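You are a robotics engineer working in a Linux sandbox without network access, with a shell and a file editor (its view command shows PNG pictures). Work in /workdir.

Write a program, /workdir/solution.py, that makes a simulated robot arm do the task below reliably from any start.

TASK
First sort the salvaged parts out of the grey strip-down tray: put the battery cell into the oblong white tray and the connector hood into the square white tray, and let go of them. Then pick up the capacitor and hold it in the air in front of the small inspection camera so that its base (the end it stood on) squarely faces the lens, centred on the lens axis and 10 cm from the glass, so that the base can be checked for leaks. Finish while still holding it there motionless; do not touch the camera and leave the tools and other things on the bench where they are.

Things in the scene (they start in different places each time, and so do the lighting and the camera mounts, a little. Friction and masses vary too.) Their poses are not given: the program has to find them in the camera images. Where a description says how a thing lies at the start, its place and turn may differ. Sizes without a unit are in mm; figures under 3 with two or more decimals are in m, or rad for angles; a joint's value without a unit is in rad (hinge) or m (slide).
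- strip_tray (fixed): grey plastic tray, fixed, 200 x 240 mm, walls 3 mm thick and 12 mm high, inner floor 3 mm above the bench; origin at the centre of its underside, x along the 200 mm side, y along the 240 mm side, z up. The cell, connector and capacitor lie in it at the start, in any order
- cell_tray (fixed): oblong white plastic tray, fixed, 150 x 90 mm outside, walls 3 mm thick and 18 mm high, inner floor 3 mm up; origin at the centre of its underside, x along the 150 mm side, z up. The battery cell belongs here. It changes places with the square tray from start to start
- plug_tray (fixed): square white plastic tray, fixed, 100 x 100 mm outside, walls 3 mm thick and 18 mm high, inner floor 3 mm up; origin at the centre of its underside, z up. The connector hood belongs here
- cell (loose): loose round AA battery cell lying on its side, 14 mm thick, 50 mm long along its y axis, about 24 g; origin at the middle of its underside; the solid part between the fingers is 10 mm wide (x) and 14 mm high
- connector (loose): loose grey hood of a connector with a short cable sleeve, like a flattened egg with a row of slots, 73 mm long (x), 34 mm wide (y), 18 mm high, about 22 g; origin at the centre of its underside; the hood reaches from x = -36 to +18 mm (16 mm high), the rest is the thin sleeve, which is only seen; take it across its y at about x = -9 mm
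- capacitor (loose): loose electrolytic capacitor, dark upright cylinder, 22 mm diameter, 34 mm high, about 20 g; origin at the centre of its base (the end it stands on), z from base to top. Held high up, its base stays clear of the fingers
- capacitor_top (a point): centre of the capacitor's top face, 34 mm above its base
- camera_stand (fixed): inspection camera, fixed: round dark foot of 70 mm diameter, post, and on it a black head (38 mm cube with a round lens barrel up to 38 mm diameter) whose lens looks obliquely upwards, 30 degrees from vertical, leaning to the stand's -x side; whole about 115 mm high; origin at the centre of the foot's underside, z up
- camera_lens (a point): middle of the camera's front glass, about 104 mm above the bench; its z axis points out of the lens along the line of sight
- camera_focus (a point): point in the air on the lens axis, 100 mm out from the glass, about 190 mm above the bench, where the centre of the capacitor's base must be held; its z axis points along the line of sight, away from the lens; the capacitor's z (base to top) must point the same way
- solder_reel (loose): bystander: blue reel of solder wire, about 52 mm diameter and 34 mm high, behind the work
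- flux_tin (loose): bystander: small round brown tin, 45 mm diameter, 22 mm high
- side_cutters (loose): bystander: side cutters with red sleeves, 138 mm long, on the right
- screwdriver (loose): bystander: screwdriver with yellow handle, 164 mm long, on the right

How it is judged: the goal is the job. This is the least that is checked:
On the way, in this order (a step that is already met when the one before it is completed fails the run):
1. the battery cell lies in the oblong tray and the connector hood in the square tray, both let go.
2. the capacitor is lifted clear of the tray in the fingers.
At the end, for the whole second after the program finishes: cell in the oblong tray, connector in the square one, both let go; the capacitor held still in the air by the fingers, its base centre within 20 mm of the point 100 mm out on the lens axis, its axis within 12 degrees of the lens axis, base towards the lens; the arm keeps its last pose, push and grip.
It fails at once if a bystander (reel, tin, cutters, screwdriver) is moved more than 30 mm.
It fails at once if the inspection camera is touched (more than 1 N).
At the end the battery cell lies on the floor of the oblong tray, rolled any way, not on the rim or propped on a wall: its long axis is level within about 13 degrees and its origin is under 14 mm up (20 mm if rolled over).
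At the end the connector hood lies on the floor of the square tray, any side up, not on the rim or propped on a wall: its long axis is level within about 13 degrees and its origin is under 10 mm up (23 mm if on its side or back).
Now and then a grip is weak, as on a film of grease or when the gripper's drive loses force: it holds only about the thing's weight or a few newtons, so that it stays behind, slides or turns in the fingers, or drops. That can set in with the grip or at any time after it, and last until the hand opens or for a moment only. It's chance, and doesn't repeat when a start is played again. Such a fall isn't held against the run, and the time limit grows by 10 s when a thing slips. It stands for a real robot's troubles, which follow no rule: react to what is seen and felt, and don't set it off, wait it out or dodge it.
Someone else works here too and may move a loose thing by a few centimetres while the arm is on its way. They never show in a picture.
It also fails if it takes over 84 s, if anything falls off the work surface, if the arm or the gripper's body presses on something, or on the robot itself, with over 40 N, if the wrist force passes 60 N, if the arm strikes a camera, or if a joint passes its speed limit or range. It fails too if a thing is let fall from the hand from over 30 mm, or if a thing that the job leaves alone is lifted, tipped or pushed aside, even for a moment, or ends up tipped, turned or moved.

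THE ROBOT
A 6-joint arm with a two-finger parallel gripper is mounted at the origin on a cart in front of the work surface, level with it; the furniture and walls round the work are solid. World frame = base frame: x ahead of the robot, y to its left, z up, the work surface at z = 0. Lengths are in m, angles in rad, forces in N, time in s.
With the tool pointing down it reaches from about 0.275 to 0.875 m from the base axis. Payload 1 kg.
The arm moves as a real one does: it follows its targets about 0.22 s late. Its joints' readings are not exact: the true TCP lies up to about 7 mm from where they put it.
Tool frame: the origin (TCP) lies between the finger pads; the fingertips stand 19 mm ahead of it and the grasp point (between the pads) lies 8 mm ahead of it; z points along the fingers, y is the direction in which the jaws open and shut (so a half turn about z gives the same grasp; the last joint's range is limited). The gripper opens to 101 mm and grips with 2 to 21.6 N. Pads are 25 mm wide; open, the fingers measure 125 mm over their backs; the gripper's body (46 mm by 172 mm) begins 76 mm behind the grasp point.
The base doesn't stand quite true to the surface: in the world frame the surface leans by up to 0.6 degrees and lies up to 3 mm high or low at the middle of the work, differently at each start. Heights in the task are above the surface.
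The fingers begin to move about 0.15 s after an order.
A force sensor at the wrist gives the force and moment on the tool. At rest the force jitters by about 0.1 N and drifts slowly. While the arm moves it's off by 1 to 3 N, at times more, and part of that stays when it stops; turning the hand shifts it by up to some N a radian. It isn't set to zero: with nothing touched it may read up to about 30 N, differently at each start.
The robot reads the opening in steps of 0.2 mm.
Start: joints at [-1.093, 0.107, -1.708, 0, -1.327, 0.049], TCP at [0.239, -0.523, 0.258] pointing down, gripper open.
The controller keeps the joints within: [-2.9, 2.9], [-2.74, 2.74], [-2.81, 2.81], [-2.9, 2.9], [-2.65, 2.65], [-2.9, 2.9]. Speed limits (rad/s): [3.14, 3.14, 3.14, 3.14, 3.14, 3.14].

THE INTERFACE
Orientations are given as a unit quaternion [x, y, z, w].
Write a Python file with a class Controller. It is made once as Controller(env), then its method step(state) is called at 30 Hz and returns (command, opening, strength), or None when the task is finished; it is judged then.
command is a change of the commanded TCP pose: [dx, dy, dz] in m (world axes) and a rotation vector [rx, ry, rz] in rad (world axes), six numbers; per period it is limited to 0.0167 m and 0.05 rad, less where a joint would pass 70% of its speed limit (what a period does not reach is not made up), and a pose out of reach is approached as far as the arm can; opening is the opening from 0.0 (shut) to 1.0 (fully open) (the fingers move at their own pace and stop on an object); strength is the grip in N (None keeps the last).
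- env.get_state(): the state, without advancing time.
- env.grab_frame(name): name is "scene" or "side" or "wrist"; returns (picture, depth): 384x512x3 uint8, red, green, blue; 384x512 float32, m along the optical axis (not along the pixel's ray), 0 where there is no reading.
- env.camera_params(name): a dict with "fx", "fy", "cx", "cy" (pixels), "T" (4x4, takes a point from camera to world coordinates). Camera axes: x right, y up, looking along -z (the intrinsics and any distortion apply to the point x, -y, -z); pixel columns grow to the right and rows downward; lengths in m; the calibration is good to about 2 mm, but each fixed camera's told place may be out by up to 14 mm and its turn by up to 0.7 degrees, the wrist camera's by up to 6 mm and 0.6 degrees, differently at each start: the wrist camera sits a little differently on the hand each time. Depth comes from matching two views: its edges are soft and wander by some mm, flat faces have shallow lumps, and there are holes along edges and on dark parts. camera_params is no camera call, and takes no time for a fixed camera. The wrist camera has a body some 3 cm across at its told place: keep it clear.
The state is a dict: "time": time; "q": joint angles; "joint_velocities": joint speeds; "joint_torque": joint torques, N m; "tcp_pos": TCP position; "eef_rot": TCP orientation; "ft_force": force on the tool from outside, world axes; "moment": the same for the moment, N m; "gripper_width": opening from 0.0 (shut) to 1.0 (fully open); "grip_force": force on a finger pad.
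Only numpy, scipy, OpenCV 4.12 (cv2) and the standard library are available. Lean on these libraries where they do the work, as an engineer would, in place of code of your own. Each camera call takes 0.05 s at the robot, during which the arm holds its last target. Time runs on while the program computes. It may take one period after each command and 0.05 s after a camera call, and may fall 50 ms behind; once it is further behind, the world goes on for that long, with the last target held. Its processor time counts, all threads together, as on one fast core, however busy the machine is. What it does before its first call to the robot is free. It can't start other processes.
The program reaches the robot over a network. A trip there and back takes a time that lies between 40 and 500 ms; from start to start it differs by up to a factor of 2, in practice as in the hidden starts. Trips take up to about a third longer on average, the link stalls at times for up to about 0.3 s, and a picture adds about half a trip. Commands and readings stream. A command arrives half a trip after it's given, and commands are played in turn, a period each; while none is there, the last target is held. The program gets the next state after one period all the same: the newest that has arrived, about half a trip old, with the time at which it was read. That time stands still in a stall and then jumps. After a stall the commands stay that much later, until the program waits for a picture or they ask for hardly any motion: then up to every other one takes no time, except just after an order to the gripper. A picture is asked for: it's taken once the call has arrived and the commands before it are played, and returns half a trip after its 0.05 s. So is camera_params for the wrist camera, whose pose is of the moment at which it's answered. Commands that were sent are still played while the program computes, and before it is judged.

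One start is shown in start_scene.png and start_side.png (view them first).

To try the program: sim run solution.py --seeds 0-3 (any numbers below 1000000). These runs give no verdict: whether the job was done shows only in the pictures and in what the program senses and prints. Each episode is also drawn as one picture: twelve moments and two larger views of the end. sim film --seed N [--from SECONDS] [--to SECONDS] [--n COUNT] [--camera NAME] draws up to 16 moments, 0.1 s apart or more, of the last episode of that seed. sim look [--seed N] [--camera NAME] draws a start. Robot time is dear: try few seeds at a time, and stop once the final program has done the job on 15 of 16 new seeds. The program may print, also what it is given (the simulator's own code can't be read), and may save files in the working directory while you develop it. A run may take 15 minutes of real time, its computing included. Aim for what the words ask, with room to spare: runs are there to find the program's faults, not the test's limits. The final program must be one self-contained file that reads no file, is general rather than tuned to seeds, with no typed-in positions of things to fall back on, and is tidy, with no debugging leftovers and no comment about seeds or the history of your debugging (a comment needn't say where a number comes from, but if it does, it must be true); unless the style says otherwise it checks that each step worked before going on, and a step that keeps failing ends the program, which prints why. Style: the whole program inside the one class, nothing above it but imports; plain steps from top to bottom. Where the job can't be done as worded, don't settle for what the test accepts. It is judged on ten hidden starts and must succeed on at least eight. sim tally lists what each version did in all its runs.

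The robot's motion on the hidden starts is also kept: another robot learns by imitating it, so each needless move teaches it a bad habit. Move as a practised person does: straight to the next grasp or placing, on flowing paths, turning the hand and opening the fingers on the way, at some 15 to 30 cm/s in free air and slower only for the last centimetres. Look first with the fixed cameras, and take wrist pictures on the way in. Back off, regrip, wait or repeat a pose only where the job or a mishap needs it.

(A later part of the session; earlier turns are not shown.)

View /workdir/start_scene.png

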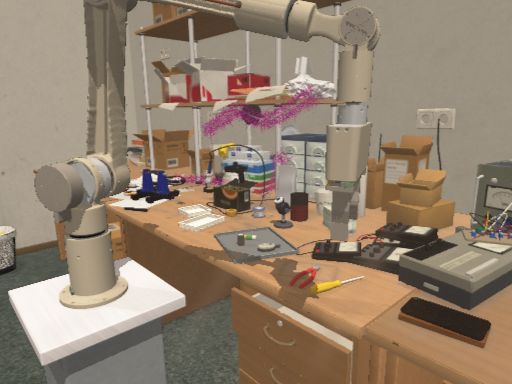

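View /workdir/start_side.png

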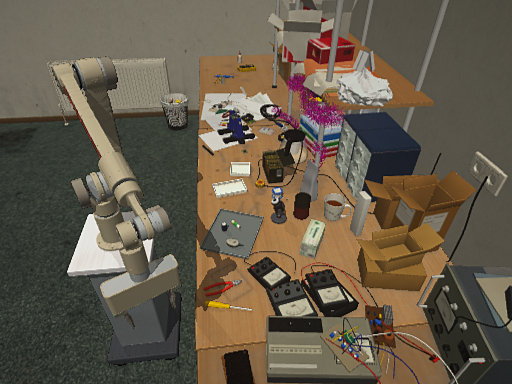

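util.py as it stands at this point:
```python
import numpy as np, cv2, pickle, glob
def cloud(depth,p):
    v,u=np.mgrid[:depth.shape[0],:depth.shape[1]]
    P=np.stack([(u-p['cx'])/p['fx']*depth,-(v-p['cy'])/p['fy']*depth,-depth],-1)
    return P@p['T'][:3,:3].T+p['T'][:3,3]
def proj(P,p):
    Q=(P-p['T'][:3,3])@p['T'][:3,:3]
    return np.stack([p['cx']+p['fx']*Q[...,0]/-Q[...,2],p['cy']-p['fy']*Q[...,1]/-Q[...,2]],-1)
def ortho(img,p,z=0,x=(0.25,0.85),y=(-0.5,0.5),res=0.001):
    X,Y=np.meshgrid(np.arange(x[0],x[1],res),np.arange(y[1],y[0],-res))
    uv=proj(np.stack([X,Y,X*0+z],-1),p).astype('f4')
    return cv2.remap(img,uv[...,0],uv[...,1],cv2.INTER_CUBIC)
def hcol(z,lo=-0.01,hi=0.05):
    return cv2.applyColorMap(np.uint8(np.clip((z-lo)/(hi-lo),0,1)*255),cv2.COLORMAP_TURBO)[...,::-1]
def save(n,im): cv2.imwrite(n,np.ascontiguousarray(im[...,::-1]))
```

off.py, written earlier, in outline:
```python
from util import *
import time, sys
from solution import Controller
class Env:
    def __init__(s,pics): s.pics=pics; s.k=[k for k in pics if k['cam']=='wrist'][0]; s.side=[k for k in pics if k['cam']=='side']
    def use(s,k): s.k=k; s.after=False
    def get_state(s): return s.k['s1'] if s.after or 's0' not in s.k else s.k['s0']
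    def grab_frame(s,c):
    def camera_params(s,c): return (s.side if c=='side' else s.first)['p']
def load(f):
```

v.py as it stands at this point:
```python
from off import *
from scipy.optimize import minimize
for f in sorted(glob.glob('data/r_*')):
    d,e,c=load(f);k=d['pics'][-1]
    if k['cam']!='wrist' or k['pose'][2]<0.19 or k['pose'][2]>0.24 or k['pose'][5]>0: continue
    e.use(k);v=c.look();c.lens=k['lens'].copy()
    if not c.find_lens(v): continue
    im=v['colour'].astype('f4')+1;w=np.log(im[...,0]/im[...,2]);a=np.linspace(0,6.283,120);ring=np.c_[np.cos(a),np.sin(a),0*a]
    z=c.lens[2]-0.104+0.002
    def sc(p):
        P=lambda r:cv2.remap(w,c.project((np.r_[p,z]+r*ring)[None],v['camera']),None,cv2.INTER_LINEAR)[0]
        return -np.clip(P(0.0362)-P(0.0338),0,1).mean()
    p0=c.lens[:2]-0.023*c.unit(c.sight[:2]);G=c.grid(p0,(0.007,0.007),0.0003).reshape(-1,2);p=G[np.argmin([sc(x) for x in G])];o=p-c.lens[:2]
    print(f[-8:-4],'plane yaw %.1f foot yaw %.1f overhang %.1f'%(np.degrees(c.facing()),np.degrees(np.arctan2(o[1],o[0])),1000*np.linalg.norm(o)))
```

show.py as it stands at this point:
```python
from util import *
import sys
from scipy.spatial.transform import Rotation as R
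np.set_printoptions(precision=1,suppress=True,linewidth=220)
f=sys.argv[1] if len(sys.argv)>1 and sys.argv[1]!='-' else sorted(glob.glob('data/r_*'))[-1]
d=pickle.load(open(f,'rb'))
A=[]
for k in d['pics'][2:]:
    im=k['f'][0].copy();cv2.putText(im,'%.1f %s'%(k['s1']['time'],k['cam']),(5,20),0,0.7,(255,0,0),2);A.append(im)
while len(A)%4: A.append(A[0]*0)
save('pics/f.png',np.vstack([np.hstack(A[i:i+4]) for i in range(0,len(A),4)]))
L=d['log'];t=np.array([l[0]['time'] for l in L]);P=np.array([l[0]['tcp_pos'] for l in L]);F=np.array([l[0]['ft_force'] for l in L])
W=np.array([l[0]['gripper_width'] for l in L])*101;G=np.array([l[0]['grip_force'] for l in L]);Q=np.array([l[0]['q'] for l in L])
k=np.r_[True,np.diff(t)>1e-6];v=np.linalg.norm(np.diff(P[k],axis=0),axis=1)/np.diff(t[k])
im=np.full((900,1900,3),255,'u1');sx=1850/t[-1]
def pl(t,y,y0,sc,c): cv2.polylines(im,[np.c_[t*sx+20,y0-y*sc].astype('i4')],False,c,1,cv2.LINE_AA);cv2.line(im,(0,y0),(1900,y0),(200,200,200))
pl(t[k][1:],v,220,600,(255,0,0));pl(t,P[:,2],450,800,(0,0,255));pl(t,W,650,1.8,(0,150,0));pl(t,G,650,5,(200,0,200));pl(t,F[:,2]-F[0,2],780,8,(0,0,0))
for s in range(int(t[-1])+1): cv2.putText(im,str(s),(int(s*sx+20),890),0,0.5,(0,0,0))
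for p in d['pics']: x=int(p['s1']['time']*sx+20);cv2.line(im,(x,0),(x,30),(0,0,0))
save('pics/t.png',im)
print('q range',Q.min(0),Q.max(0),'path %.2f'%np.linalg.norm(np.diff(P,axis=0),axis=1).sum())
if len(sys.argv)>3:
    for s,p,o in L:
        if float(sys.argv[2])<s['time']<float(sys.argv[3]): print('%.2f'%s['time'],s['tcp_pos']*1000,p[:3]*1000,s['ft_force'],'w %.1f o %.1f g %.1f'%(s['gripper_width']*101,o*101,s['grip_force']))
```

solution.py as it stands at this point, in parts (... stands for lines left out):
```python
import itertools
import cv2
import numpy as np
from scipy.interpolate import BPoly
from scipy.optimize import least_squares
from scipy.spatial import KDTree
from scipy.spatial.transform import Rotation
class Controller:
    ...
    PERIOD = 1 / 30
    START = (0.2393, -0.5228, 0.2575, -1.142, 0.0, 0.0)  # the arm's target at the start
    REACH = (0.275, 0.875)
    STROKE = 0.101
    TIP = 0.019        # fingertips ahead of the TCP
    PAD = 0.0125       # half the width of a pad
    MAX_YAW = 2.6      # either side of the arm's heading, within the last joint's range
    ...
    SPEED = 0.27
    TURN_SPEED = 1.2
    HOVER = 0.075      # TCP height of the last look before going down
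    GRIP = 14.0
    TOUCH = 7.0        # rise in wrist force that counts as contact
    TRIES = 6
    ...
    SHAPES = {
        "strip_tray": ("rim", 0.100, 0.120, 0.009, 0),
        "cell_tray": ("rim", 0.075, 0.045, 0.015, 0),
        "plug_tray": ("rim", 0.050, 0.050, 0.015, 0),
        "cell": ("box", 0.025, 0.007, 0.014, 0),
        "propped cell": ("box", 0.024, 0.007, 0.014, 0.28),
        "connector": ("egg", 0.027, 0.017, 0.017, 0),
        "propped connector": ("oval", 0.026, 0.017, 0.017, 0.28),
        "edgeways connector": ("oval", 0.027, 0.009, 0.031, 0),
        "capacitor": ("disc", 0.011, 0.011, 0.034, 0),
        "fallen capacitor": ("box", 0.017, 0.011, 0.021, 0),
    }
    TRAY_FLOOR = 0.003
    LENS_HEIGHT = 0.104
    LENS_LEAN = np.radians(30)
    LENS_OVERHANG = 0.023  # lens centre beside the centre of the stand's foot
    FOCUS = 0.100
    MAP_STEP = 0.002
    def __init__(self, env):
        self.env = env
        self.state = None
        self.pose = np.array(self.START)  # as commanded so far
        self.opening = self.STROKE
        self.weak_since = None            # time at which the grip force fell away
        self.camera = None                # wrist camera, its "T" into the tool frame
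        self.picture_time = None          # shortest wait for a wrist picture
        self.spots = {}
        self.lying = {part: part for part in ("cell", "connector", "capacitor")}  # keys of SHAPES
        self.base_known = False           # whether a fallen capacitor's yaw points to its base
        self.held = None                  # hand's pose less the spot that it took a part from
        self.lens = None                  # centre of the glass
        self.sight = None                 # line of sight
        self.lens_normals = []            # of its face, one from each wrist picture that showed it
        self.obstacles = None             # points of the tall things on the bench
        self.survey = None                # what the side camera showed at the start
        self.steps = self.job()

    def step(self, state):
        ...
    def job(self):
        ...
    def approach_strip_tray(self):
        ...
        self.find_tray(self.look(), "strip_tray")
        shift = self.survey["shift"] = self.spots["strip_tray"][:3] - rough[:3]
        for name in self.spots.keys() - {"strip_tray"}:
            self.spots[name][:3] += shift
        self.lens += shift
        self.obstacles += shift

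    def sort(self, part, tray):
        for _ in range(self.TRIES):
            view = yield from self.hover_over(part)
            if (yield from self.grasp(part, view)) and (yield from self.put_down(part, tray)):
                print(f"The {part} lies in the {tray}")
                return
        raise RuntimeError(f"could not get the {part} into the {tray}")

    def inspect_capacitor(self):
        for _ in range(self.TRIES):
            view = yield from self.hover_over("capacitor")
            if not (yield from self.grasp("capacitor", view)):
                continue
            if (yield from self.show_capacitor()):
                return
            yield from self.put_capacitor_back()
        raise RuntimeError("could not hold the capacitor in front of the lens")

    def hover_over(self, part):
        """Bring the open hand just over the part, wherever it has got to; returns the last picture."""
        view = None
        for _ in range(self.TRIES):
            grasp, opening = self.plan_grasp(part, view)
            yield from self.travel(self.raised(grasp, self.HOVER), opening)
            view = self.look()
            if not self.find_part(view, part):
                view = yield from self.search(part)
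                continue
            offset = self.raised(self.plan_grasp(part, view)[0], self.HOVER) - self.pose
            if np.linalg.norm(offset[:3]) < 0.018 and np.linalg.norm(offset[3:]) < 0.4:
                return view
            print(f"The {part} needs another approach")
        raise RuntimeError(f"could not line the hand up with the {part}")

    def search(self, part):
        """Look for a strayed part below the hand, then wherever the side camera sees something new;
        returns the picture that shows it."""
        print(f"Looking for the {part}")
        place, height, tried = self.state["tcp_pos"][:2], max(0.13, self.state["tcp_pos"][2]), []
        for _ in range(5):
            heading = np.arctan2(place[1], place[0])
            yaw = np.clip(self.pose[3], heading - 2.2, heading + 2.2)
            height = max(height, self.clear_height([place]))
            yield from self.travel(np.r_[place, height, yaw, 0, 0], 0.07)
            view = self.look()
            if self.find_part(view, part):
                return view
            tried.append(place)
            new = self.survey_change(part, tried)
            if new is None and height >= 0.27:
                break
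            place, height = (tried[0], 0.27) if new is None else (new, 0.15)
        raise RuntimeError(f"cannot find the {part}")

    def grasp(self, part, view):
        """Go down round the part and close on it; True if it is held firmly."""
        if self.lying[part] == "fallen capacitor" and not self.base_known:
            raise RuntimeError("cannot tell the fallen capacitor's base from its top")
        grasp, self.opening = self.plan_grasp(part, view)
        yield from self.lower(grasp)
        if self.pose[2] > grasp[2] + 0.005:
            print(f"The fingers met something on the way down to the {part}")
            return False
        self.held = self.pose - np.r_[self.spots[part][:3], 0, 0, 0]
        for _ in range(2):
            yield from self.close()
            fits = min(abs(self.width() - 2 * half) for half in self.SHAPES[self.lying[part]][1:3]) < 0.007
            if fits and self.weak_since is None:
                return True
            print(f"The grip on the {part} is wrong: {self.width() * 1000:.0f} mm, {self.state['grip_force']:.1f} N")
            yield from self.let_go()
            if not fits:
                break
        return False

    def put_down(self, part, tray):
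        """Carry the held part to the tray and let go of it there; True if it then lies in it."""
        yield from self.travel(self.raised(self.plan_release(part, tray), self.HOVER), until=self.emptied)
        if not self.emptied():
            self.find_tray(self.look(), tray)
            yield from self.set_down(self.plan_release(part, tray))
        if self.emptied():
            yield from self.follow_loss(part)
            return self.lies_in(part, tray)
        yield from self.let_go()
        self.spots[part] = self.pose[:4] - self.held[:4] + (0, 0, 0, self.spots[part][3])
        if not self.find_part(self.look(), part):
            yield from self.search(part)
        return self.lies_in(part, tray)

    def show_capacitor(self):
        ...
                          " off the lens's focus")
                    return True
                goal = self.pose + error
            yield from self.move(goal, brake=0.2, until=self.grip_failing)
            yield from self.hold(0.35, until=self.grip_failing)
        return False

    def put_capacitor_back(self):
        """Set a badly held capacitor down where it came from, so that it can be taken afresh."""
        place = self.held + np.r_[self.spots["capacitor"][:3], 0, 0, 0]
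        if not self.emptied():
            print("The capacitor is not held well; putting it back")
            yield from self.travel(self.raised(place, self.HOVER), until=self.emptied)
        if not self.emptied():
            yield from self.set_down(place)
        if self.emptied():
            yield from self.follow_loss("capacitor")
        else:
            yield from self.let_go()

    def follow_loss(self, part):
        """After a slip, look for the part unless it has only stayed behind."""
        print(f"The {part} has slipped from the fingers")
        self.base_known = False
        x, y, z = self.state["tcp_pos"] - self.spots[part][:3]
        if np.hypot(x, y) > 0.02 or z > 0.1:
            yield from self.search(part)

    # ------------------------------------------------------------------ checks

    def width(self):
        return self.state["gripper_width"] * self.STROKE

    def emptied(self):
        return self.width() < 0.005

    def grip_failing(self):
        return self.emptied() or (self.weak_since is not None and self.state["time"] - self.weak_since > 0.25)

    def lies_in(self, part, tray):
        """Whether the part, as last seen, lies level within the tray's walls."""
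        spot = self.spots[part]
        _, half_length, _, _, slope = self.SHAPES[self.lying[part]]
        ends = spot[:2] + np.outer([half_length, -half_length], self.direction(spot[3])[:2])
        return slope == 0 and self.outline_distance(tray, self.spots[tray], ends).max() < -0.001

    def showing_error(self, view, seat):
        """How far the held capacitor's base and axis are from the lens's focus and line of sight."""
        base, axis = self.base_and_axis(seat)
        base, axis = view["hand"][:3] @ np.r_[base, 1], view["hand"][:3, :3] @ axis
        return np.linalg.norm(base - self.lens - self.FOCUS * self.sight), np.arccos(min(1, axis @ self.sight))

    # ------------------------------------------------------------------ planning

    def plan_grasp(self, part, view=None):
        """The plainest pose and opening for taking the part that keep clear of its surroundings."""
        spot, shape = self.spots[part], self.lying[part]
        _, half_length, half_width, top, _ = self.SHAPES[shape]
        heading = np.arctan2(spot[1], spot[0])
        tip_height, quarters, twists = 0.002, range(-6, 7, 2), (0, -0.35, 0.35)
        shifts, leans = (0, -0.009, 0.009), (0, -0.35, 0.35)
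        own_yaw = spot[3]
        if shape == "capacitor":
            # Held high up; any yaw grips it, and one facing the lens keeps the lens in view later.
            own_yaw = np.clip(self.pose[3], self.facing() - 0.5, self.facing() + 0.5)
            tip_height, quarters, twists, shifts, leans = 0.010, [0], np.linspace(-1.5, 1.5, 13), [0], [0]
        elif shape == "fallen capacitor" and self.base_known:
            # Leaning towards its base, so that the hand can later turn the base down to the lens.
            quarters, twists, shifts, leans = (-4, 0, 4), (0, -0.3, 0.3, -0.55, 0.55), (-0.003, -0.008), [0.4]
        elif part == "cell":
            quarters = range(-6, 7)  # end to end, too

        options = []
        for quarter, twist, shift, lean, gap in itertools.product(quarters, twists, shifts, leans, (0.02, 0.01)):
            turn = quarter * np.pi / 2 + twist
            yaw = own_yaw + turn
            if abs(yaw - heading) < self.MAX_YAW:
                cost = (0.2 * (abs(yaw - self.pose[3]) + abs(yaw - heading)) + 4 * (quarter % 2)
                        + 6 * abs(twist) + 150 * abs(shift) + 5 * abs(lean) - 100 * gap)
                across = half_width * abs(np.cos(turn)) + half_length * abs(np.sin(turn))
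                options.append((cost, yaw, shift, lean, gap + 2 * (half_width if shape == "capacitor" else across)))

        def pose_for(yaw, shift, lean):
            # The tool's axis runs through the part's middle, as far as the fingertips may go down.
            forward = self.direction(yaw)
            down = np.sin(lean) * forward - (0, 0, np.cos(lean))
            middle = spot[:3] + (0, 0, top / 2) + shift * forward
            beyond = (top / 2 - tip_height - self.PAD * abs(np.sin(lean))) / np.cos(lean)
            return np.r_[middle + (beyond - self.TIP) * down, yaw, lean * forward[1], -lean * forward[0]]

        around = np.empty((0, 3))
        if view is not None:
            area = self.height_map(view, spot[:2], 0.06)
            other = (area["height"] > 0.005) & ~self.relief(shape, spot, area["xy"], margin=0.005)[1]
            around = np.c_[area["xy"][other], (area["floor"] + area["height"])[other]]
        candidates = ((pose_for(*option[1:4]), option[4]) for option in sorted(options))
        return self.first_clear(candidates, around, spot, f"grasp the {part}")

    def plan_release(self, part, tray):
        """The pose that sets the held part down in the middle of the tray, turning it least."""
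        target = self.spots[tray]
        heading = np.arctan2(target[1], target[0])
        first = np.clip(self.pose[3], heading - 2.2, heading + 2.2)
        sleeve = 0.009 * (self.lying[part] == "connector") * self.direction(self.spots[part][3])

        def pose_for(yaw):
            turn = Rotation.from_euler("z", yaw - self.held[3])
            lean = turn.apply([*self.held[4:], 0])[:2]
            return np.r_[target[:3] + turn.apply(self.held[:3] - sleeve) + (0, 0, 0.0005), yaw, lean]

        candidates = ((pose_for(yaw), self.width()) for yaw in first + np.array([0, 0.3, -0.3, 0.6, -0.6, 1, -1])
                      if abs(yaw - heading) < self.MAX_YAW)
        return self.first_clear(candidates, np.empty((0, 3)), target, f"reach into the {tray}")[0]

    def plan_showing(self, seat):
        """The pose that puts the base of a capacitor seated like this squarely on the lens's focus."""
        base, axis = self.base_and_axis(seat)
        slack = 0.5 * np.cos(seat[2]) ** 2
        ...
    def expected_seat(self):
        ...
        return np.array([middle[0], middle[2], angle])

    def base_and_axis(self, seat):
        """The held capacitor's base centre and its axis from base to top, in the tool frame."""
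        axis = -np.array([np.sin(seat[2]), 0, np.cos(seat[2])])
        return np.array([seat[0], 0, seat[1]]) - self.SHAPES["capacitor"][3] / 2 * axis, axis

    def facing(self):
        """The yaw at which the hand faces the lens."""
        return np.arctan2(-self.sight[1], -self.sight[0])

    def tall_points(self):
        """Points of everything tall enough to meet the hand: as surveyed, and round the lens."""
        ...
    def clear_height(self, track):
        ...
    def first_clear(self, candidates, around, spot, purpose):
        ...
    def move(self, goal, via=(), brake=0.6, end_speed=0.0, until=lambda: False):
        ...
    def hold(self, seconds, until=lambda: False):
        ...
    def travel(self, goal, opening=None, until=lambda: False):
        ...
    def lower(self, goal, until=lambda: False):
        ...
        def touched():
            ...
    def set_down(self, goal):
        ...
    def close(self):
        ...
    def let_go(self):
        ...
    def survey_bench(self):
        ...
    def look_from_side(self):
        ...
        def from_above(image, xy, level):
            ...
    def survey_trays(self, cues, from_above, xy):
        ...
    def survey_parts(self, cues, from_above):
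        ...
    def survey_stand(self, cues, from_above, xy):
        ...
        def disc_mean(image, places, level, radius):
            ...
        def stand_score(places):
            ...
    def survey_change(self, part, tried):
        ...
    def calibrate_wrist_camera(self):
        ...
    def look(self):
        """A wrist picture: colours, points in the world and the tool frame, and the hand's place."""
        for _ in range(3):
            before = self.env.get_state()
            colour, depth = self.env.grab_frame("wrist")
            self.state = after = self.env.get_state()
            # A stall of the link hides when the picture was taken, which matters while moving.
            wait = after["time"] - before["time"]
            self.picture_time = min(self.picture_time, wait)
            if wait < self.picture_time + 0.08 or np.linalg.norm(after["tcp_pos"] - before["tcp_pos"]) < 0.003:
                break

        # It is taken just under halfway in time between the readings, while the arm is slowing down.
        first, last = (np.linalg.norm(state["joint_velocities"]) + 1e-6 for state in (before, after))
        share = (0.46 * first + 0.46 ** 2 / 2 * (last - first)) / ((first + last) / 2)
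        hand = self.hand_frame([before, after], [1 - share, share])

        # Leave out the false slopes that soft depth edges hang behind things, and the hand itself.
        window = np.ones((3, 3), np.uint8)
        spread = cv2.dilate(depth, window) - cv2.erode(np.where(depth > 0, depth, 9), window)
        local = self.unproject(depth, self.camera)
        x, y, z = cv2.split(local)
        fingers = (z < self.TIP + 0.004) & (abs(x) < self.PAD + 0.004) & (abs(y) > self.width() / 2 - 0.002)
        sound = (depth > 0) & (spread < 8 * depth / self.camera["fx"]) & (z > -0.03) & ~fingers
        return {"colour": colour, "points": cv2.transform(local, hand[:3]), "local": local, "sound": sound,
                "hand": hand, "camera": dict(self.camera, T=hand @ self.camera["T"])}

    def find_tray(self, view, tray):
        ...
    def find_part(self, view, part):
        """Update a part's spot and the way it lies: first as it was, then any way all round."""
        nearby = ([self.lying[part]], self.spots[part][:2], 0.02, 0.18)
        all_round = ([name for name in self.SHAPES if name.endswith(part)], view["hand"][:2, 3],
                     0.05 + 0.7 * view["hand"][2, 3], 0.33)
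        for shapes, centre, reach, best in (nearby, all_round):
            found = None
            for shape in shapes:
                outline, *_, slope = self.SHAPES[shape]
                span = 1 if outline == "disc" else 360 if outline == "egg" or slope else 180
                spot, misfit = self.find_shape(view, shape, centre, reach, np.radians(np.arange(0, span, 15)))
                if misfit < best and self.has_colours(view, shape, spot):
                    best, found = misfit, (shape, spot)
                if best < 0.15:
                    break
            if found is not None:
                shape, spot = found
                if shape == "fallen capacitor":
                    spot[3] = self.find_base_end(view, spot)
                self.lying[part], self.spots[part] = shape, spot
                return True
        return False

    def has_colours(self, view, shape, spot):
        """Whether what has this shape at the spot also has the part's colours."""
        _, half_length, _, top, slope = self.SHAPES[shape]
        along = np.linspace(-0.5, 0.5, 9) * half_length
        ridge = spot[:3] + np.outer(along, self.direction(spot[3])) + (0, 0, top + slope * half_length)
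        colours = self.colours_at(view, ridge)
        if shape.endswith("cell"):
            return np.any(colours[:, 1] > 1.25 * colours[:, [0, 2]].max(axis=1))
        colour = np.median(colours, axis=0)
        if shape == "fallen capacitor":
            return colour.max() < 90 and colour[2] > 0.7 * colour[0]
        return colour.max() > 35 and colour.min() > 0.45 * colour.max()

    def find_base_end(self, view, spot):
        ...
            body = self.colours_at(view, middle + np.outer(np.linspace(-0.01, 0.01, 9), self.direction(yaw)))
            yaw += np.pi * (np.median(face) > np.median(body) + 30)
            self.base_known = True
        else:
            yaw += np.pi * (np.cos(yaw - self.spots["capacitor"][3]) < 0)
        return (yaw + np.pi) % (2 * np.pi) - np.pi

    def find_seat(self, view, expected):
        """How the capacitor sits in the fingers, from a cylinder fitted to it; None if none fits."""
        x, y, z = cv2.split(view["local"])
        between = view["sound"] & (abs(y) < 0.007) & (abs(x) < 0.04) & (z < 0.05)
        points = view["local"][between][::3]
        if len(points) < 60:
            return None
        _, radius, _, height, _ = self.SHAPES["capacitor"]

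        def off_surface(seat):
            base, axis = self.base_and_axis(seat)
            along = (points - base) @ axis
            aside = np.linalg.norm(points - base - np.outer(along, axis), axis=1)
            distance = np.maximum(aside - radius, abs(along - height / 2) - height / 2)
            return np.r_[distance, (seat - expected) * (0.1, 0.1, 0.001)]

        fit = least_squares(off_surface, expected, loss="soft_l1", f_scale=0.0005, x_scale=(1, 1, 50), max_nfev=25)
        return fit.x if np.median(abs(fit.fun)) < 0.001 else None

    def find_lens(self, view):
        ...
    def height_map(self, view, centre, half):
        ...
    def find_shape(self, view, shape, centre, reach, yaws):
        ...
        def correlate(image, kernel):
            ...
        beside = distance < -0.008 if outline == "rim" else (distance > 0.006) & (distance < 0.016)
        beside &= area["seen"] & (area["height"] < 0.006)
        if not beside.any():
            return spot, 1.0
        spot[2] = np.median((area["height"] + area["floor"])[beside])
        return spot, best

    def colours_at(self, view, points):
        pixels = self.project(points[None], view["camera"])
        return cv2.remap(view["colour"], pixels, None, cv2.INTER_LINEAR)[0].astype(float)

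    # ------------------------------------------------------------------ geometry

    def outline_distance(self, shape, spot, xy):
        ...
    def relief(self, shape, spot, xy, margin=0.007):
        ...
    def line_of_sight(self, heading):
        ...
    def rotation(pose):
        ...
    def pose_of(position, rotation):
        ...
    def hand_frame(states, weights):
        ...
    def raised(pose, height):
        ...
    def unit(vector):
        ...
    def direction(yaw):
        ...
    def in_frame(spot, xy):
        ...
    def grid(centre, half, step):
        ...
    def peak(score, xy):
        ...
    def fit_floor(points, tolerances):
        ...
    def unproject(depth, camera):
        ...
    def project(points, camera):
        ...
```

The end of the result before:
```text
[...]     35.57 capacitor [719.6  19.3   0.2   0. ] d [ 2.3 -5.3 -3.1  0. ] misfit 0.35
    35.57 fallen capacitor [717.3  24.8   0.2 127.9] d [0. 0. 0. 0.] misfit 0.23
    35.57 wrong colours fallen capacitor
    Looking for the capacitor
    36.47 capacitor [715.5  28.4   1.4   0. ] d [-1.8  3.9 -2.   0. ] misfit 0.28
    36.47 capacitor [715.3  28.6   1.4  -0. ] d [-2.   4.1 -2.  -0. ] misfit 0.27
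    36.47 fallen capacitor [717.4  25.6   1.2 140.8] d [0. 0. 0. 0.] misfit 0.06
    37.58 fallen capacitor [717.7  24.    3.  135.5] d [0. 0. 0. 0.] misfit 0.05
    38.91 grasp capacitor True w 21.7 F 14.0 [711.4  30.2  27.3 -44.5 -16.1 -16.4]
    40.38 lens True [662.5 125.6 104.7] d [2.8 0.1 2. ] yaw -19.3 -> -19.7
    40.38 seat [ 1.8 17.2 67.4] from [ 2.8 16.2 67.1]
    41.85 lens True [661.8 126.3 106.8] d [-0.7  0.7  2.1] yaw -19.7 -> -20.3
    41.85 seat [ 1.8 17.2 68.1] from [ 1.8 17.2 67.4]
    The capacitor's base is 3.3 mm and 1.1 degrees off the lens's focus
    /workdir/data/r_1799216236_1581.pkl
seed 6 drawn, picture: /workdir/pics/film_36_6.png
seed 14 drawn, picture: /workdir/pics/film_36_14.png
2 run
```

```bash
cd /workdir; python3 show.py data/r_1799216228_7e23.pkl 16 18 | cut -c1-120 | head -70; python3 - <<'E'
from util import *
a=pickle.load(open('data/r_1799216228_7e23.pkl','rb'))['pics'];b=pickle.load(open('data/r_1799216236_1581.pkl','rb'))['pics']
A=[]
for k in a[-3:]+[b[3]]+b[-8:]:
    im=k['f'][0].copy();cv2.putText(im,'%.1f %s'%(k['s1']['time'],k['cam']),(5,20),0,0.7,(255,0,0),2);A.append(im)
save('pics/f.png',np.vstack([np.hstack(A[i:i+4]) for i in range(0,len(A),4)]))
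E
```

View /workdir/pics/f.png

```text
q range [-1.1 -0.2 -2.2 -0.2 -1.3 -0.3] [ 0.9  0.6 -1.4  0.1 -0.7  1.1] path 3.63
16.02 [485.9 246.1  97.3] [479.4 293.5  77. ] [-10.9  12.    1.6] w 32.4 o 0.0 g 14.0
16.05 [484.8 253.2  95.4] [479.3 293.9  75.7] [-10.3  12.6   1.8] w 32.4 o 0.0 g 14.0
16.08 [483.9 259.7  93.4] [479.3 294.   75. ] [-10.   12.8   1.8] w 32.4 o 0.0 g 14.0
16.12 [482.9 265.7  91.4] [479.3 294.   75. ] [-10.5  12.4   2.5] w 32.4 o 0.0 g 14.0
16.15 [482.1 271.   89.3] [479.3 294.   75. ] [-10.6  12.3   1.4] w 32.4 o 0.0 g 14.0
16.18 [481.4 275.7  87.2] [480.  293.5  73.2] [-9.5 11.7  1.2] w 32.4 o 0.0 g 14.0
16.42 [478.9 290.5  76.6] [480.7 292.9  70.5] [-9.4 12.3  0.6] w 32.4 o 0.0 g 14.0
16.45 [479.  291.2  76.2] [481.3 292.5  67.1] [-9.6 12.1  1.1] w 32.4 o 0.0 g 14.0
16.48 [479.2 291.7  76. ] [481.7 292.2  63.6] [-9.7 12.3  0.9] w 32.4 o 0.0 g 14.0
16.52 [479.3 292.2  75.9] [482.  292.   60.2] [-9.6 12.1  1.1] w 32.4 o 0.0 g 14.0
16.55 [479.4 292.5  75.8] [482.1 291.9  57.1] [-9.6 12.1  1.3] w 32.4 o 0.0 g 14.0
16.58 [479.6 292.8  75.7] [482.2 291.9  54. ] [-9.7 12.2  0.9] w 32.4 o 0.0 g 14.0
16.62 [480.  293.1  75.3] [482.3 291.8  51.2] [-10.   11.6   1.2] w 32.4 o 0.0 g 14.0
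16.65 [480.5 293.3  74.4] [482.3 291.8  48.5] [-9.1 11.3  1.7] w 32.4 o 0.0 g 14.0
16.68 [481.  293.5  73. ] [482.4 291.8  46. ] [-9.6 11.9  1.5] w 32.4 o 0.0 g 14.0
16.72 [481.3 293.5  71. ] [482.4 291.8  43.6] [-9.3 11.7  1.7] w 32.4 o 0.0 g 14.0
16.75 [481.5 293.4  68.6] [482.4 291.7  41.4] [-9.4 11.8  0.9] w 32.4 o 0.0 g 14.0
16.78 [481.8 293.2  65.9] [482.4 291.7  39.4] [-9.6 11.8  0.7] w 32.4 o 0.0 g 14.0
16.82 [482.1 293.   63.1] [482.4 291.7  37.5] [-9.4 12.3  0.8] w 32.4 o 0.0 g 14.0
16.85 [482.3 292.8  60.3] [482.4 291.7  35.8] [-9.2 12.8  1.8] w 32.4 o 0.0 g 14.0
16.88 [482.3 292.6  57.5] [482.4 291.7  34.2] [-9.6 12.5  1.5] w 32.4 o 0.0 g 14.0
16.92 [482.3 292.5  54.7] [482.4 291.7  32.9] [-9.7 12.3  2.1] w 32.4 o 0.0 g 14.0
16.95 [482.3 292.3  51.9] [482.4 291.7  31.6] [-9.7 11.7  1.7] w 32.4 o 0.0 g 14.0
16.98 [482.2 292.1  49.2] [482.4 291.7  30.6] [-10.1  11.6   1. ] w 32.4 o 0.0 g 14.0
17.02 [482.1 291.9  46.6] [482.4 291.7  29.7] [-10.7  11.    0.9] w 32.4 o 0.0 g 14.0
17.05 [482.1 291.8  44.3] [482.4 291.7  29. ] [-10.2  11.3   0.8] w 32.4 o 0.0 g 14.0
17.05 [482.1 291.8  44.3] [482.4 291.7  28.4] [-10.2  11.3   0.8] w 32.4 o 0.0 g 14.0
17.05 [482.1 291.8  44.3] [482.4 291.7  28.1] [-10.2  11.3   0.8] w 32.4 o 0.0 g 14.0
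17.05 [482.1 291.8  44.3] [482.4 291.7  27.7] [-10.2  11.3   0.8] w 32.4 o 0.0 g 14.0
17.05 [482.1 291.8  44.3] [482.4 291.7  27.7] [-10.2  11.3   0.8] w 32.4 o 0.0 g 14.0
17.22 [482.2 291.6  35.3] [482.4 291.7  27.7] [-10.   12.    0.8] w 32.4 o 0.0 g 14.0
17.25 [482.1 291.5  34.1] [482.4 291.7  27.7] [-9.9 12.2  1. ] w 32.4 o 46.4 g 14.0
17.28 [482.  291.5  33.1] [482.4 291.7  27.7] [-10.4  11.9   0.9] w 32.4 o 46.4 g 14.0
17.32 [482.  291.4  32.5] [482.4 291.7  27.7] [-10.2  12.1   0.6] w 32.4 o 46.4 g 14.0
17.35 [482.1 291.5  32. ] [482.4 291.7  27.7] [-10.   12.2   0.7] w 32.4 o 46.4 g 14.0
17.38 [482.3 291.6  31.7] [482.4 291.7  27.7] [-9.8 12.4  1. ] w 32.4 o 46.4 g 14.0
17.42 [482.5 291.8  31.4] [482.4 291.7  27.7] [-9.8 12.3  1. ] w 32.4 o 46.4 g 14.0
17.45 [482.7 291.9  31. ] [482.4 291.7  27.7] [-9.8 12.2  1. ] w 32.4 o 46.4 g 14.0
17.48 [482.7 291.9  30.5] [482.4 291.7  27.7] [-9.3 12.2  1. ] w 32.4 o 46.4 g 14.0
17.52 [482.6 291.8  29.9] [482.4 291.7  27.7] [-9.4 12.1  0.9] w 32.4 o 46.4 g 14.0
17.55 [482.4 291.7  29.4] [482.4 291.7  27.7] [-9.5 12.1  0.7] w 32.4 o 46.4 g 14.0
17.58 [482.2 291.6  28.9] [482.4 291.7  27.7] [-9.6 11.9  0.6] w 32.4 o 46.4 g 14.0
17.62 [482.1 291.5  28.5] [482.4 291.7  27.7] [-9.9 12.   0.6] w 32.6 o 46.4 g 4.3
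17.65 [482.1 291.5  28.4] [482.4 291.7  27.7] [-10.1  12.    0.9] w 34.7 o 46.4 g 0.0
17.68 [482.3 291.6  28.3] [482.4 291.7  30. ] [-10.   12.2   0.7] w 38.1 o 46.4 g 0.0
```

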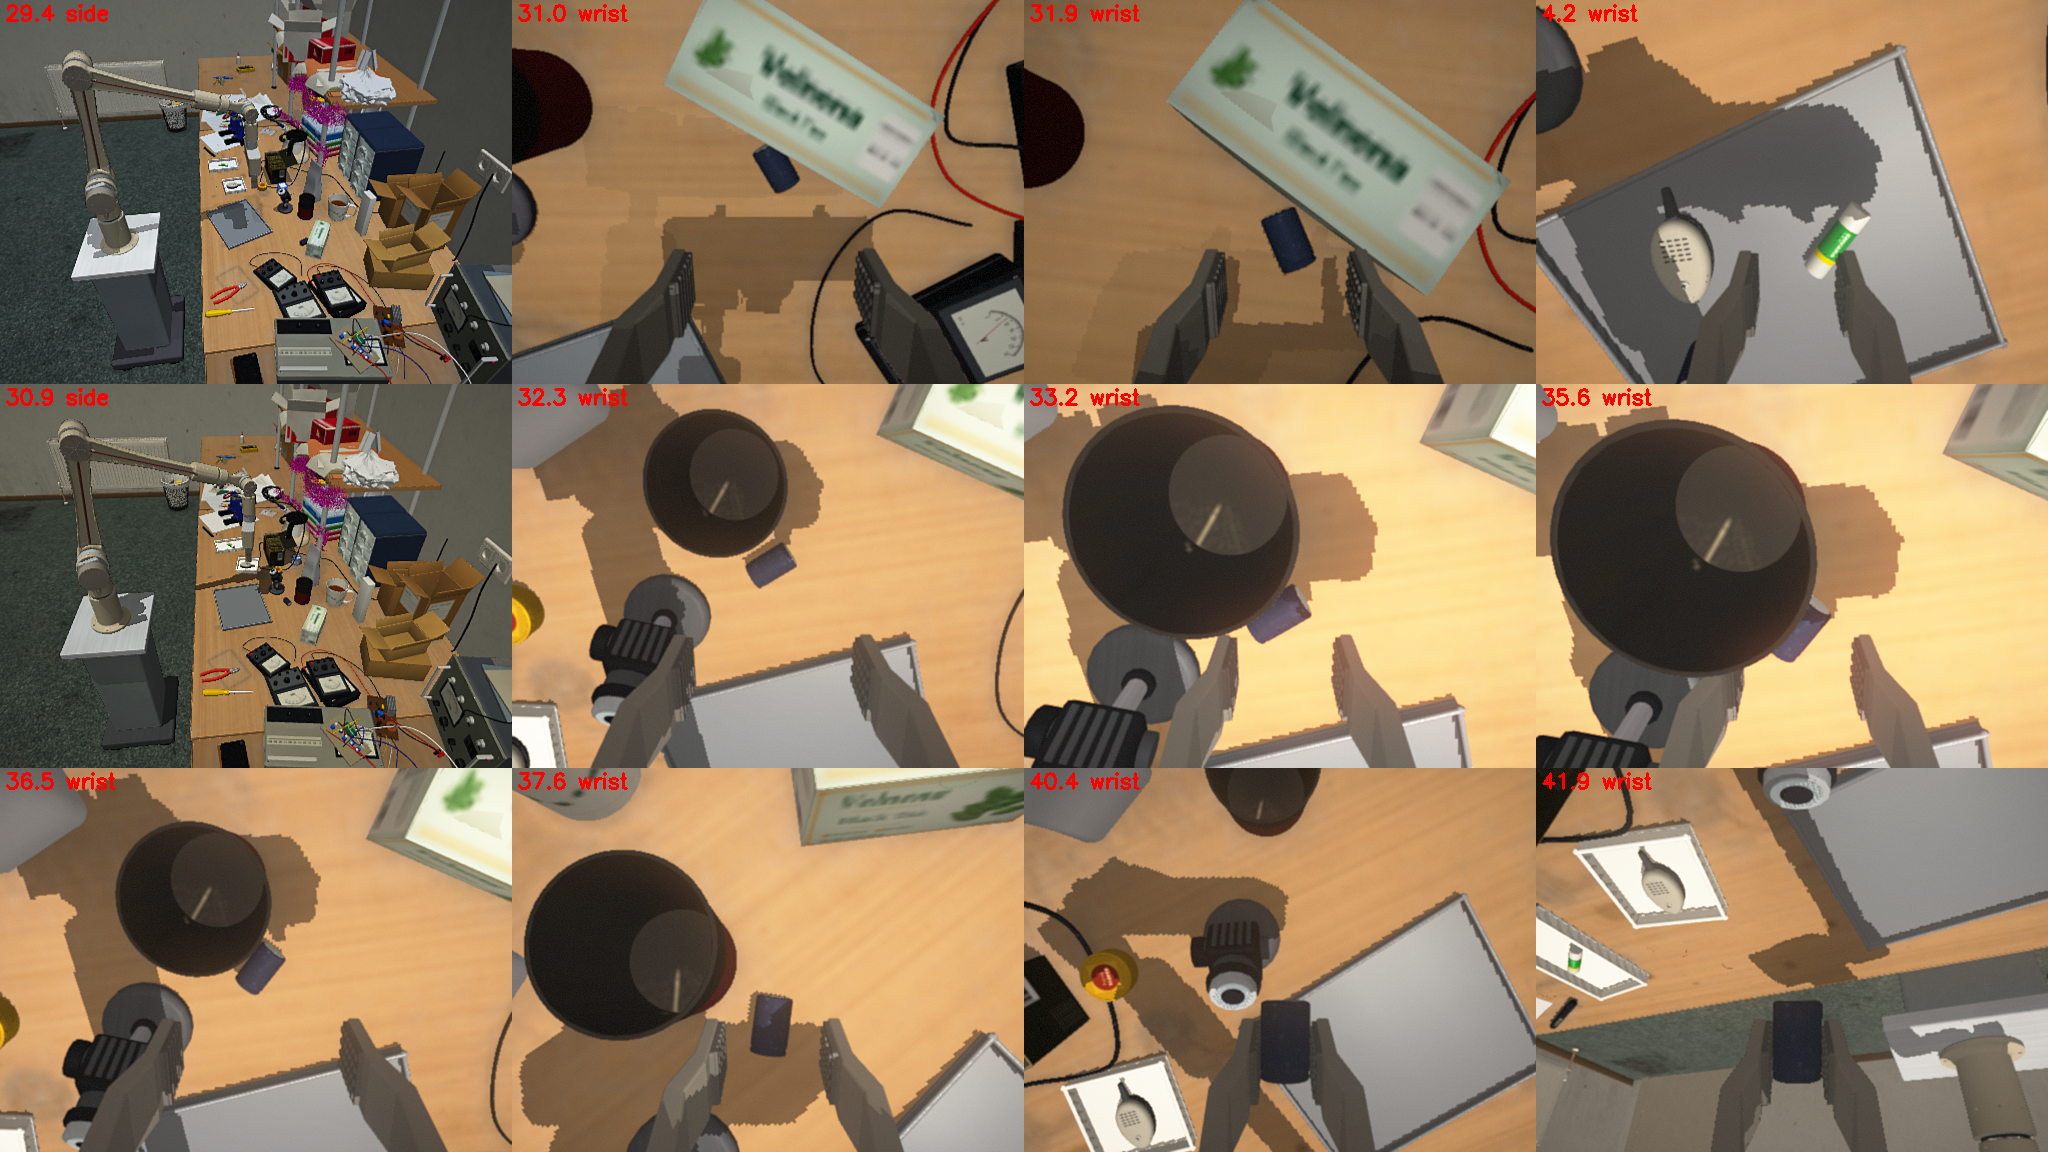

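```bash
cd /workdir; python3 - <<'E'
from util import *
np.set_printoptions(precision=1,suppress=True,linewidth=200)
L=pickle.load(open('data/r_1799216228_7e23.pkl','rb'))['log']
F0=L[0][0]['ft_force']
for s,p,o in L:
    if np.linalg.norm(s['ft_force']-F0)>7: print(round(s['time'],2),s['tcp_pos']*1000,p*[1000,1000,1000,57,57,57],s['ft_force']-F0,round(s['gripper_width']*101))
print([ (round(s['time'],2),(s['tcp_pos']*1000).round()) for s,p,o in L[-6:]])
from off import *
d,e,c=load('data/r_1799216228_7e23.pkl');c.survey_bench();k=d['pics'][-2];e.use(k);v=c.look();P=v['points'][v['sound']]
B=P[(P[:,2]>0.03)&(P[:,1]<-0.06)];print('box top',np.median(B[:,2]))
O=c.obstacles+[-0.0167,-0.006,0.0026];O=O[(abs(O[:,0]-0.78)<0.08)&(abs(O[:,1]+0.13)<0.08)];print(len(O),np.percentile(O[:,2],[10,50,90])*1000,np.linalg.norm(O[:,:2]-[0.735,-0.119],axis=1).min(),np.linalg.norm(B[:,:2]-[0.735,-0.119],axis=1).min())
E
```

```text
[(31.51, array([ 725., -120.,  128.])), (31.54, array([ 725., -120.,  122.])), (31.57, array([ 724., -119.,  116.])), (31.61, array([ 723., -119.,  111.])), (31.64, array([ 722., -119.,  105.])), (31.68, array([ 721., -119.,  100.]))]
box top 0.07387013
402 [59.413 73.126 77.637] 0.01819239205909942 0.02253465399121502
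```

```bash
cd /workdir; python3 - <<'E'
s=open('solution.py').read()
def sub(a,b):
    global s
    assert s.count(a)==1,a
    s=s.replace(a,b)
def rep(a,b,new):
    global s
    i=s.index(a);j=s.index(b,i);s=s[:i]+new+s[j:]
rep("    def sort(self","    def put_down(",'''    def sort(self, part, tray):
        for _ in range(self.TRIES):
            yield from self.hover_over(part)
            if (yield from self.grasp(part)) and (yield from self.put_down(part, tray)):
                print(f"The {part} lies in the {tray}")
                return
        raise RuntimeError(f"could not get the {part} into the {tray}")

    def inspect_capacitor(self):
        for _ in range(self.TRIES):
            yield from self.hover_over("capacitor")
            if not (yield from self.grasp("capacitor")):
                continue
            if (yield from self.show_capacitor()):
                return
            yield from self.put_capacitor_back()
        raise RuntimeError("could not hold the capacitor in front of the lens")

    def hover_over(self, part):
        """Bring the open hand just over the part, wherever it has got to, and see that it is there."""
        for _ in range(self.TRIES):
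            if self.ends_unknown():
                yield from self.look_at_end()
            grasp, opening = self.plan_grasp(part)
            yield from self.travel(self.raised(grasp, self.HOVER), opening)
            if not self.find_part(self.look(), part):
                yield from self.search(part)
            elif not self.ends_unknown():
                offset = self.raised(self.plan_grasp(part)[0], self.HOVER) - self.pose
                if np.linalg.norm(offset[:3]) < 0.018 and np.linalg.norm(offset[3:]) < 0.4:
                    return
                print(f"The {part} needs another approach")
        raise RuntimeError(f"could not line the hand up with the {part}")

    def grasp(self, part):
        """Go down round the part and close on it; True if it is held firmly."""
        grasp, self.opening = self.plan_grasp(part)
        yield from self.lower(grasp)
        if self.pose[2] > grasp[2] + 0.005:
            print(f"The fingers met something on the way down to the {part}")
            return False
        self.held = self.pose - np.r_[self.spots[part][:3], 0, 0, 0]
        sizes = 2 * np.array(self.SHAPES[self.lying[part]][1:3 if part == "cell" else 3])
        for _ in range(2):
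            yield from self.close()
            fits = min(abs(self.width() - sizes)) < 0.007
            if fits and self.weak_since is None:
                return True
            print(f"The grip on the {part} is wrong: {self.width() * 1000:.0f} mm, {self.state['grip_force']:.1f} N")
            yield from self.let_go()
            if not fits:
                break
        return False

''')
sub('''        sizes = 2 * np.array(self.SHAPES[self.lying[part]][1:3 if part == "cell" else 3])
''','''        _, half_length, half_width, _, _ = self.SHAPES[self.lying[part]]
''')
sub("fits = min(abs(self.width() - sizes)) < 0.007","fits = 2 * half_width - 0.007 < self.width() < 2 * (half_length if part == \"cell\" else half_width) + 0.007")
sub('''    def put_capacitor_back(self):''','''    # ------------------------------------------------------------------ mishaps

    def put_capacitor_back(self):''')
sub('''    # ------------------------------------------------------------------ checks
''','''    def search(self, part):
        """Look for a strayed part below the hand, then wherever the side camera sees something new."""
        print(f"Looking for the {part}")
        place, height, tried = self.state["tcp_pos"][:2], max(0.13, self.state["tcp_pos"][2]), []
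        for _ in range(5):
            yield from self.peer_down(place, height, self.workable_yaw(place))
            if self.find_part(self.look(), part):
                return
            tried.append(place)
            new = self.survey_change(part, tried)
            if new is None and height >= 0.27:
                break
            place, height = (tried[0], 0.27) if new is None else (new, 0.15)
        raise RuntimeError(f"cannot find the {part}")

    def look_at_end(self):
        """Look at a fallen capacitor end on, to tell its base from its top."""
        spot = self.spots["capacitor"]
        for yaw in sorted(spot[3] + np.pi * np.arange(-2, 3), key=lambda yaw: abs(yaw - self.pose[3])):
            if self.can_turn_to(yaw, spot):
                yield from self.peer_down(spot[:2] + 0.03 * self.direction(yaw)[:2], 0.1, yaw)
                if self.find_part(self.look(), "capacitor") and not self.ends_unknown():
                    return
        raise RuntimeError("cannot tell the fallen capacitor's base from its top")

    def peer_down(self, place, height, yaw):
        """Take the hand over a place, clear of tall things, with the fingers out of the picture's way."""
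        yield from self.travel(np.r_[place, max(height, self.clear_height([place])), yaw, 0, 0], 0.07)

    # ------------------------------------------------------------------ checks
''')
sub('''    def lies_in(self''','''    def ends_unknown(self):
        return self.lying["capacitor"] == "fallen capacitor" and not self.base_known

    def can_turn_to(self, yaw, place):
        return abs(yaw - np.arctan2(place[1], place[0])) < self.MAX_YAW

    def lies_in(self''')
sub('''    def facing(self):''','''    def workable_yaw(self, place):
        """The yaw nearest to the present one that the last joint allows with ease at this place."""
        heading = np.arctan2(place[1], place[0])
        return np.clip(self.pose[3], heading - self.MAX_YAW + 0.4, heading + self.MAX_YAW - 0.4)

    def facing(self):''')
sub("def plan_grasp(self, part, view=None):","def plan_grasp(self, part):")
sub('elif shape == "fallen capacitor" and self.base_known:','elif shape == "fallen capacitor":')
sub('''            if abs(yaw - heading) < self.MAX_YAW:
                cost''','''            if self.can_turn_to(yaw, spot):
                cost''')
rep("        around = np.empty((0, 3))\n        if view","    def plan_release",'''        candidates = ((pose_for(*option[1:4]), option[4]) for option in sorted(options))
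        return self.first_clear(candidates, self.neighbours(part), spot, f"grasp the {part}")

    def neighbours(self, part):
        """Points of whatever stood round the part in the last wrist picture that showed it."""
        if part not in self.views:
            return np.empty((0, 3))
        view, spot = self.views[part], self.spots[part]
        area = self.height_map(view, spot[:2], 0.06)
        low = (area["height"] > 0.005) & ~self.relief(self.lying[part], spot, area["xy"], margin=0.005)[1]
        points = view["points"][::4, ::4][view["sound"][::4, ::4]]
        return np.vstack([np.c_[area["xy"][low], (area["floor"] + area["height"])[low]], points[points[:, 2] > 0.055]])

''')
sub('''        heading = np.arctan2(target[1], target[0])
        first = np.clip(self.pose[3], heading - 2.2, heading + 2.2)
''','')
sub('''        candidates = ((pose_for(yaw), self.width()) for yaw in first + np.array([0, 0.3, -0.3, 0.6, -0.6, 1, -1])
                      if abs(yaw - heading) < self.MAX_YAW)
''','''        yaws = self.workable_yaw(target) + np.array([0, 0.3, -0.3, 0.6, -0.6, 1, -1])
        candidates = ((pose_for(yaw), self.width()) for yaw in yaws if self.can_turn_to(yaw, target))
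''')
sub('''        sound = (depth > 0) & (spread < 8 * depth / self.camera["fx"]) & (z > -0.03) & ~fingers
''','''        own = cv2.dilate(np.uint8((depth > 0) & (fingers | (z < -0.03))), np.ones((7, 7), np.uint8)) > 0
        sound = (depth > 0) & (spread < 8 * depth / self.camera["fx"]) & ~own
''')
sub("self.lying[part], self.spots[part] = shape, spot\n","self.lying[part], self.spots[part], self.views[part] = shape, spot, view\n")
sub("        self.lying = {","        self.views = {}                   # the last wrist picture that showed each part\n        self.lying = {")
sub("if misfit < best and self.has_colours(view, shape, spot):","if misfit < best and self.has_colours(view, shape, spot) and not self.sorted_part_at(spot, part):")
rep("    def has_colours(self","    def find_seat",'''    def sorted_part_at(self, spot, part):
        """Whether another part, already dealt with, is known to lie at the spot."""
        return any(np.linalg.norm(self.spots[other][:2] - spot[:2]) < 0.015 for other in self.views.keys() - {part})

    def has_colours(self, view, shape, spot):
        """Whether what has this shape at the spot also has the part's colours."""
        _, half_length, _, top, slope = self.SHAPES[shape]
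        patch = self.grid((0, 0), (half_length / 2, 0.004), 0.002).reshape(-1, 2)
        patch = Rotation.from_euler("z", spot[3]).apply(np.c_[patch, np.full(len(patch), top + slope * half_length)])
        colours = self.sample(view, "colour", spot[:3] + patch)
        if shape.endswith("cell"):
            return np.mean(colours[:, 1] > 1.2 * colours[:, [0, 2]].max(axis=1)) > 0.1
        colour = np.median(colours, axis=0)
        if shape == "fallen capacitor":
            return colour.max() < 150 and colour[2] > 0.85 * colour[0]
        return colour.max() > 35 and colour.min() > 0.45 * colour.max()

    def find_base_end(self, view, spot):
        """The yaw of a fallen capacitor's dark base, from whichever end faces the camera."""
        _, radius, _, length, _ = self.SHAPES["capacitor"]
        middle, eye = spot[:3] + (0, 0, radius), view["camera"]["T"][:3, 3]
        yaw = spot[3] + np.pi * (self.direction(spot[3]) @ (eye - middle) < 0)
        end = middle + length / 2 * self.direction(yaw)
        face = end + np.outer(np.linspace(-0.007, 0.007, 9), (0, 0, 1))
        body = middle + np.outer(np.linspace(-0.01, 0.01, 9), self.direction(yaw))
        in_sight = np.median(np.linalg.norm(self.sample(view, "points", face) - end, axis=1)) < 0.015
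        if in_sight and self.direction(yaw) @ self.unit(eye - end) > 0.25:
            contrast = np.median(self.sample(view, "colour", face)) - np.median(self.sample(view, "colour", body))
            yaw += np.pi * (contrast > 25)
            self.base_known = True
        else:
            yaw += np.pi * (np.cos(yaw - self.spots["capacitor"][3]) < 0)
        return (yaw + np.pi) % (2 * np.pi) - np.pi

''')
rep("    def colours_at(","    # -----",'''    def sample(self, view, layer, points):
        """The view's colours or points at the pixels where these world points appear."""
        pixels = self.project(points[None], view["camera"])
        return cv2.remap(view[layer], pixels, None, cv2.INTER_NEAREST)[0].astype(float)

''')
open('solution.py','w').write(s)
s=open('wrap.txt').read()
s=s.replace("def grasp(self,part,view)","def grasp(self,part)").replace("Base.grasp(self,part,view)","Base.grasp(self,part)")
open('wrap.txt','w').write(s)
E
cat > v.py <<'E'
# replay every recorded wrist picture through the current perception and planning
from off import *
import collections
n=collections.Counter()
for f in sorted(glob.glob('data/r_*')):
    d,e,c=load(f);c.survey_bench();pics=d['pics'][2:]
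    if len(pics)<5: continue
    sh=pics[1]['spots']['cell_tray'][:3]-pics[0]['spots']['cell_tray'][:3];c.obstacles+=sh
    for k,nx in zip(pics,pics[1:]):
        if k['cam']!='wrist': continue
        ch=[p for p in c.lying if not np.allclose(k['spots'][p],nx['spots'][p])]
        if len(ch)!=1 or abs(k['s1']['grip_force'])>3: continue
        p=ch[0];e.use(k);c.state=k['s1'];v=c.look();c.spots={a:b.copy() for a,b in k['spots'].items()};c.pose=k['pose'];c.lens=k['lens'];c.views={};c.base_known=False;c.lying={p:p for p in c.lying}
        t=time.process_time();ok=c.find_part(v,p);n[ok]+=1
        g=None
        if ok and k['pose'][2]>0.05:
            try: g=c.plan_grasp(p)
            except RuntimeError as x: g=str(x)
        t=time.process_time()-t
        odd=not ok or c.lying[p]!=p or isinstance(g,str) or (g is not None and (abs(g[0][4:]).max()>0.01 or round(g[1]*1000) not in (34,54,42) or np.linalg.norm(g[0][:2]-c.spots[p][:2])>0.001))
        if odd: print(f[-8:-4],'%.1f'%k['s1']['time'],ok,c.lying[p],c.base_known,c.spots[p]*[1000,1000,1000,57.3],g,'%.3f'%t)
print(n)
E
python3 v.py
```

```text
7b11 7.8 True cell False [476.722 267.295   6.339  19.694] (array([ 0.492,  0.267,  0.03 , -0.006,  0.002,  0.35 ]), np.float64(0.040296108352635876)) 0.044
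7b11 23.6 True fallen capacitor False [455.694  45.298   3.504 -63.511] there is no room to grasp the capacitor 0.038
7b11 25.7 True fallen capacitor True [457.417  47.708   3.284 121.852] (array([0.462, 0.04 , 0.028, 2.127, 0.34 , 0.211]), np.float64(0.041999999999999996)) 0.031
7b11 28.9 True fallen capacitor False [458.52   48.656   4.919 121.366] (array([0.463, 0.041, 0.029, 2.118, 0.342, 0.208]), np.float64(0.041999999999999996)) 0.030
79e0 21.5 True connector False [538.57  265.534   3.238 146.887] (array([ 0.526,  0.274,  0.027, -0.578, -0.191, -0.293]), np.float64(0.054000000000000006)) 0.073
79e0 26.5 True fallen capacitor False [585.138  69.032   2.121  12.767] (array([ 0.576,  0.067,  0.026,  0.223,  0.088, -0.39 ]), np.float64(0.041999999999999996)) 0.039
79e0 27.7 True fallen capacitor True [585.215  74.671   3.889  12.326] (array([ 0.577,  0.073,  0.028,  0.215,  0.085, -0.391]), np.float64(0.041999999999999996)) 0.032
79e0 28.6 True fallen capacitor False [584.431  74.555   2.766  10.78 ] (array([ 0.576,  0.073,  0.027,  0.188,  0.075, -0.393]), np.float64(0.041999999999999996)) 0.031
ae8d 14.5 True connector False [572.559  59.89    5.021  46.988] (array([ 0.573,  0.06 ,  0.026, -2.322, -0.   , -0.   ]), np.float64(0.04400000000000001)) 0.037
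28be 12.4 True connector False [582.636 -26.556   1.653 171.675] (array([ 0.583, -0.027,  0.023, -0.146, -0.   ,  0.   ]), np.float64(0.04400000000000001)) 0.038
7e23 31.0 True fallen capacitor False [ 734.982 -118.898    3.19    26.513] (array([ 0.721, -0.121,  0.028,  0.163,  0.065, -0.395]), np.float64(0.05106508978724888)) 0.034
1581 32.3 True fallen capacitor False [712.547  29.185   4.273 -64.714] (array([ 0.707,  0.036,  0.029, -0.829, -0.295, -0.27 ]), np.float64(0.05106508978724888)) 0.036
1581 33.2 True fallen capacitor False [714.3    29.006   3.252 -61.85 ] there is no room to grasp the capacitor 0.032
1581 36.5 True fallen capacitor False [717.361  25.522   1.2   -39.22 ] (array([ 0.71 ,  0.031,  0.026, -0.684, -0.253, -0.31 ]), np.float64(0.041999999999999996)) 0.038
1581 37.6 True fallen capacitor False [717.72   23.709   2.982 -45.097] (array([ 0.711,  0.03 ,  0.027, -0.787, -0.283, -0.282]), np.float64(0.041999999999999996)) 0.032
Counter({True: 127})
```

```bash
cd /workdir; cat > v2.py <<'E'
from off import *
for tag,t,p in (('7b11',23.6,'capacitor'),('28be',12.4,'connector'),('ae8d',14.5,'connector')):
    d,e,c=load(glob.glob('data/r_*%s.pkl'%tag)[0]);c.survey_bench()
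    k=min(d['pics'],key=lambda k:abs(k['s1']['time']-t));e.use(k);v=c.look();c.spots=k['spots'];c.pose=k['pose'];c.find_part(v,p)
    N=c.neighbours(p);x,y=c.in_frame(c.spots[p],N);m=np.hypot(x,y)<0.05
    print(tag,k['pose'],m.sum());print((np.c_[x,y,N[:,2]][m]*1000).round()[:14].T)
E
python3 v2.py
```

```text
7b11 [0.459 0.074 0.162 0.583 0.    0.   ] 57
[[ -2.  -1.  -2.  -1.  -2.  -2. -43.  -2.  -1.  -3.  -2. -44.  -3.  -1.]
 [ 32.  32.  31.  31.  31.  31.  25.  31.  32.  30.  31.  23.  29.  30.]
 [153. 156. 158. 159. 163. 165. 166. 168. 169. 173. 174. 172. 174. 175.]]
28be [ 0.588 -0.03   0.075 -0.124  0.     0.   ] 70
[[ 10.   6.   4.   2.  -0.  -2.  -6.  -8. -10. -12. -14. -16. -18. -20.]
 [ 44.  43.  43.  43.  42.  42.  42.  41.  41.  41.  40.  40.  40.  40.]
 [  7.   9.   9.   9.  10.  10.   9.   9.   9.  10.  10.  10.  10.   9.]]
ae8d [ 0.588  0.048  0.075 -2.333  0.     0.   ] 54
[[  3.   4.   5.   7.   7.   8.  10.  10.  11.  11.  13.  13.  14.  16.]
 [-50. -48. -47. -48. -46. -44. -43. -40. -41. -39. -40. -37. -39. -40.]
 [ 12.  11.  10.  12.  11.  11.  12.   9.  13.   9.  13.   9.  12.  12.]]
```

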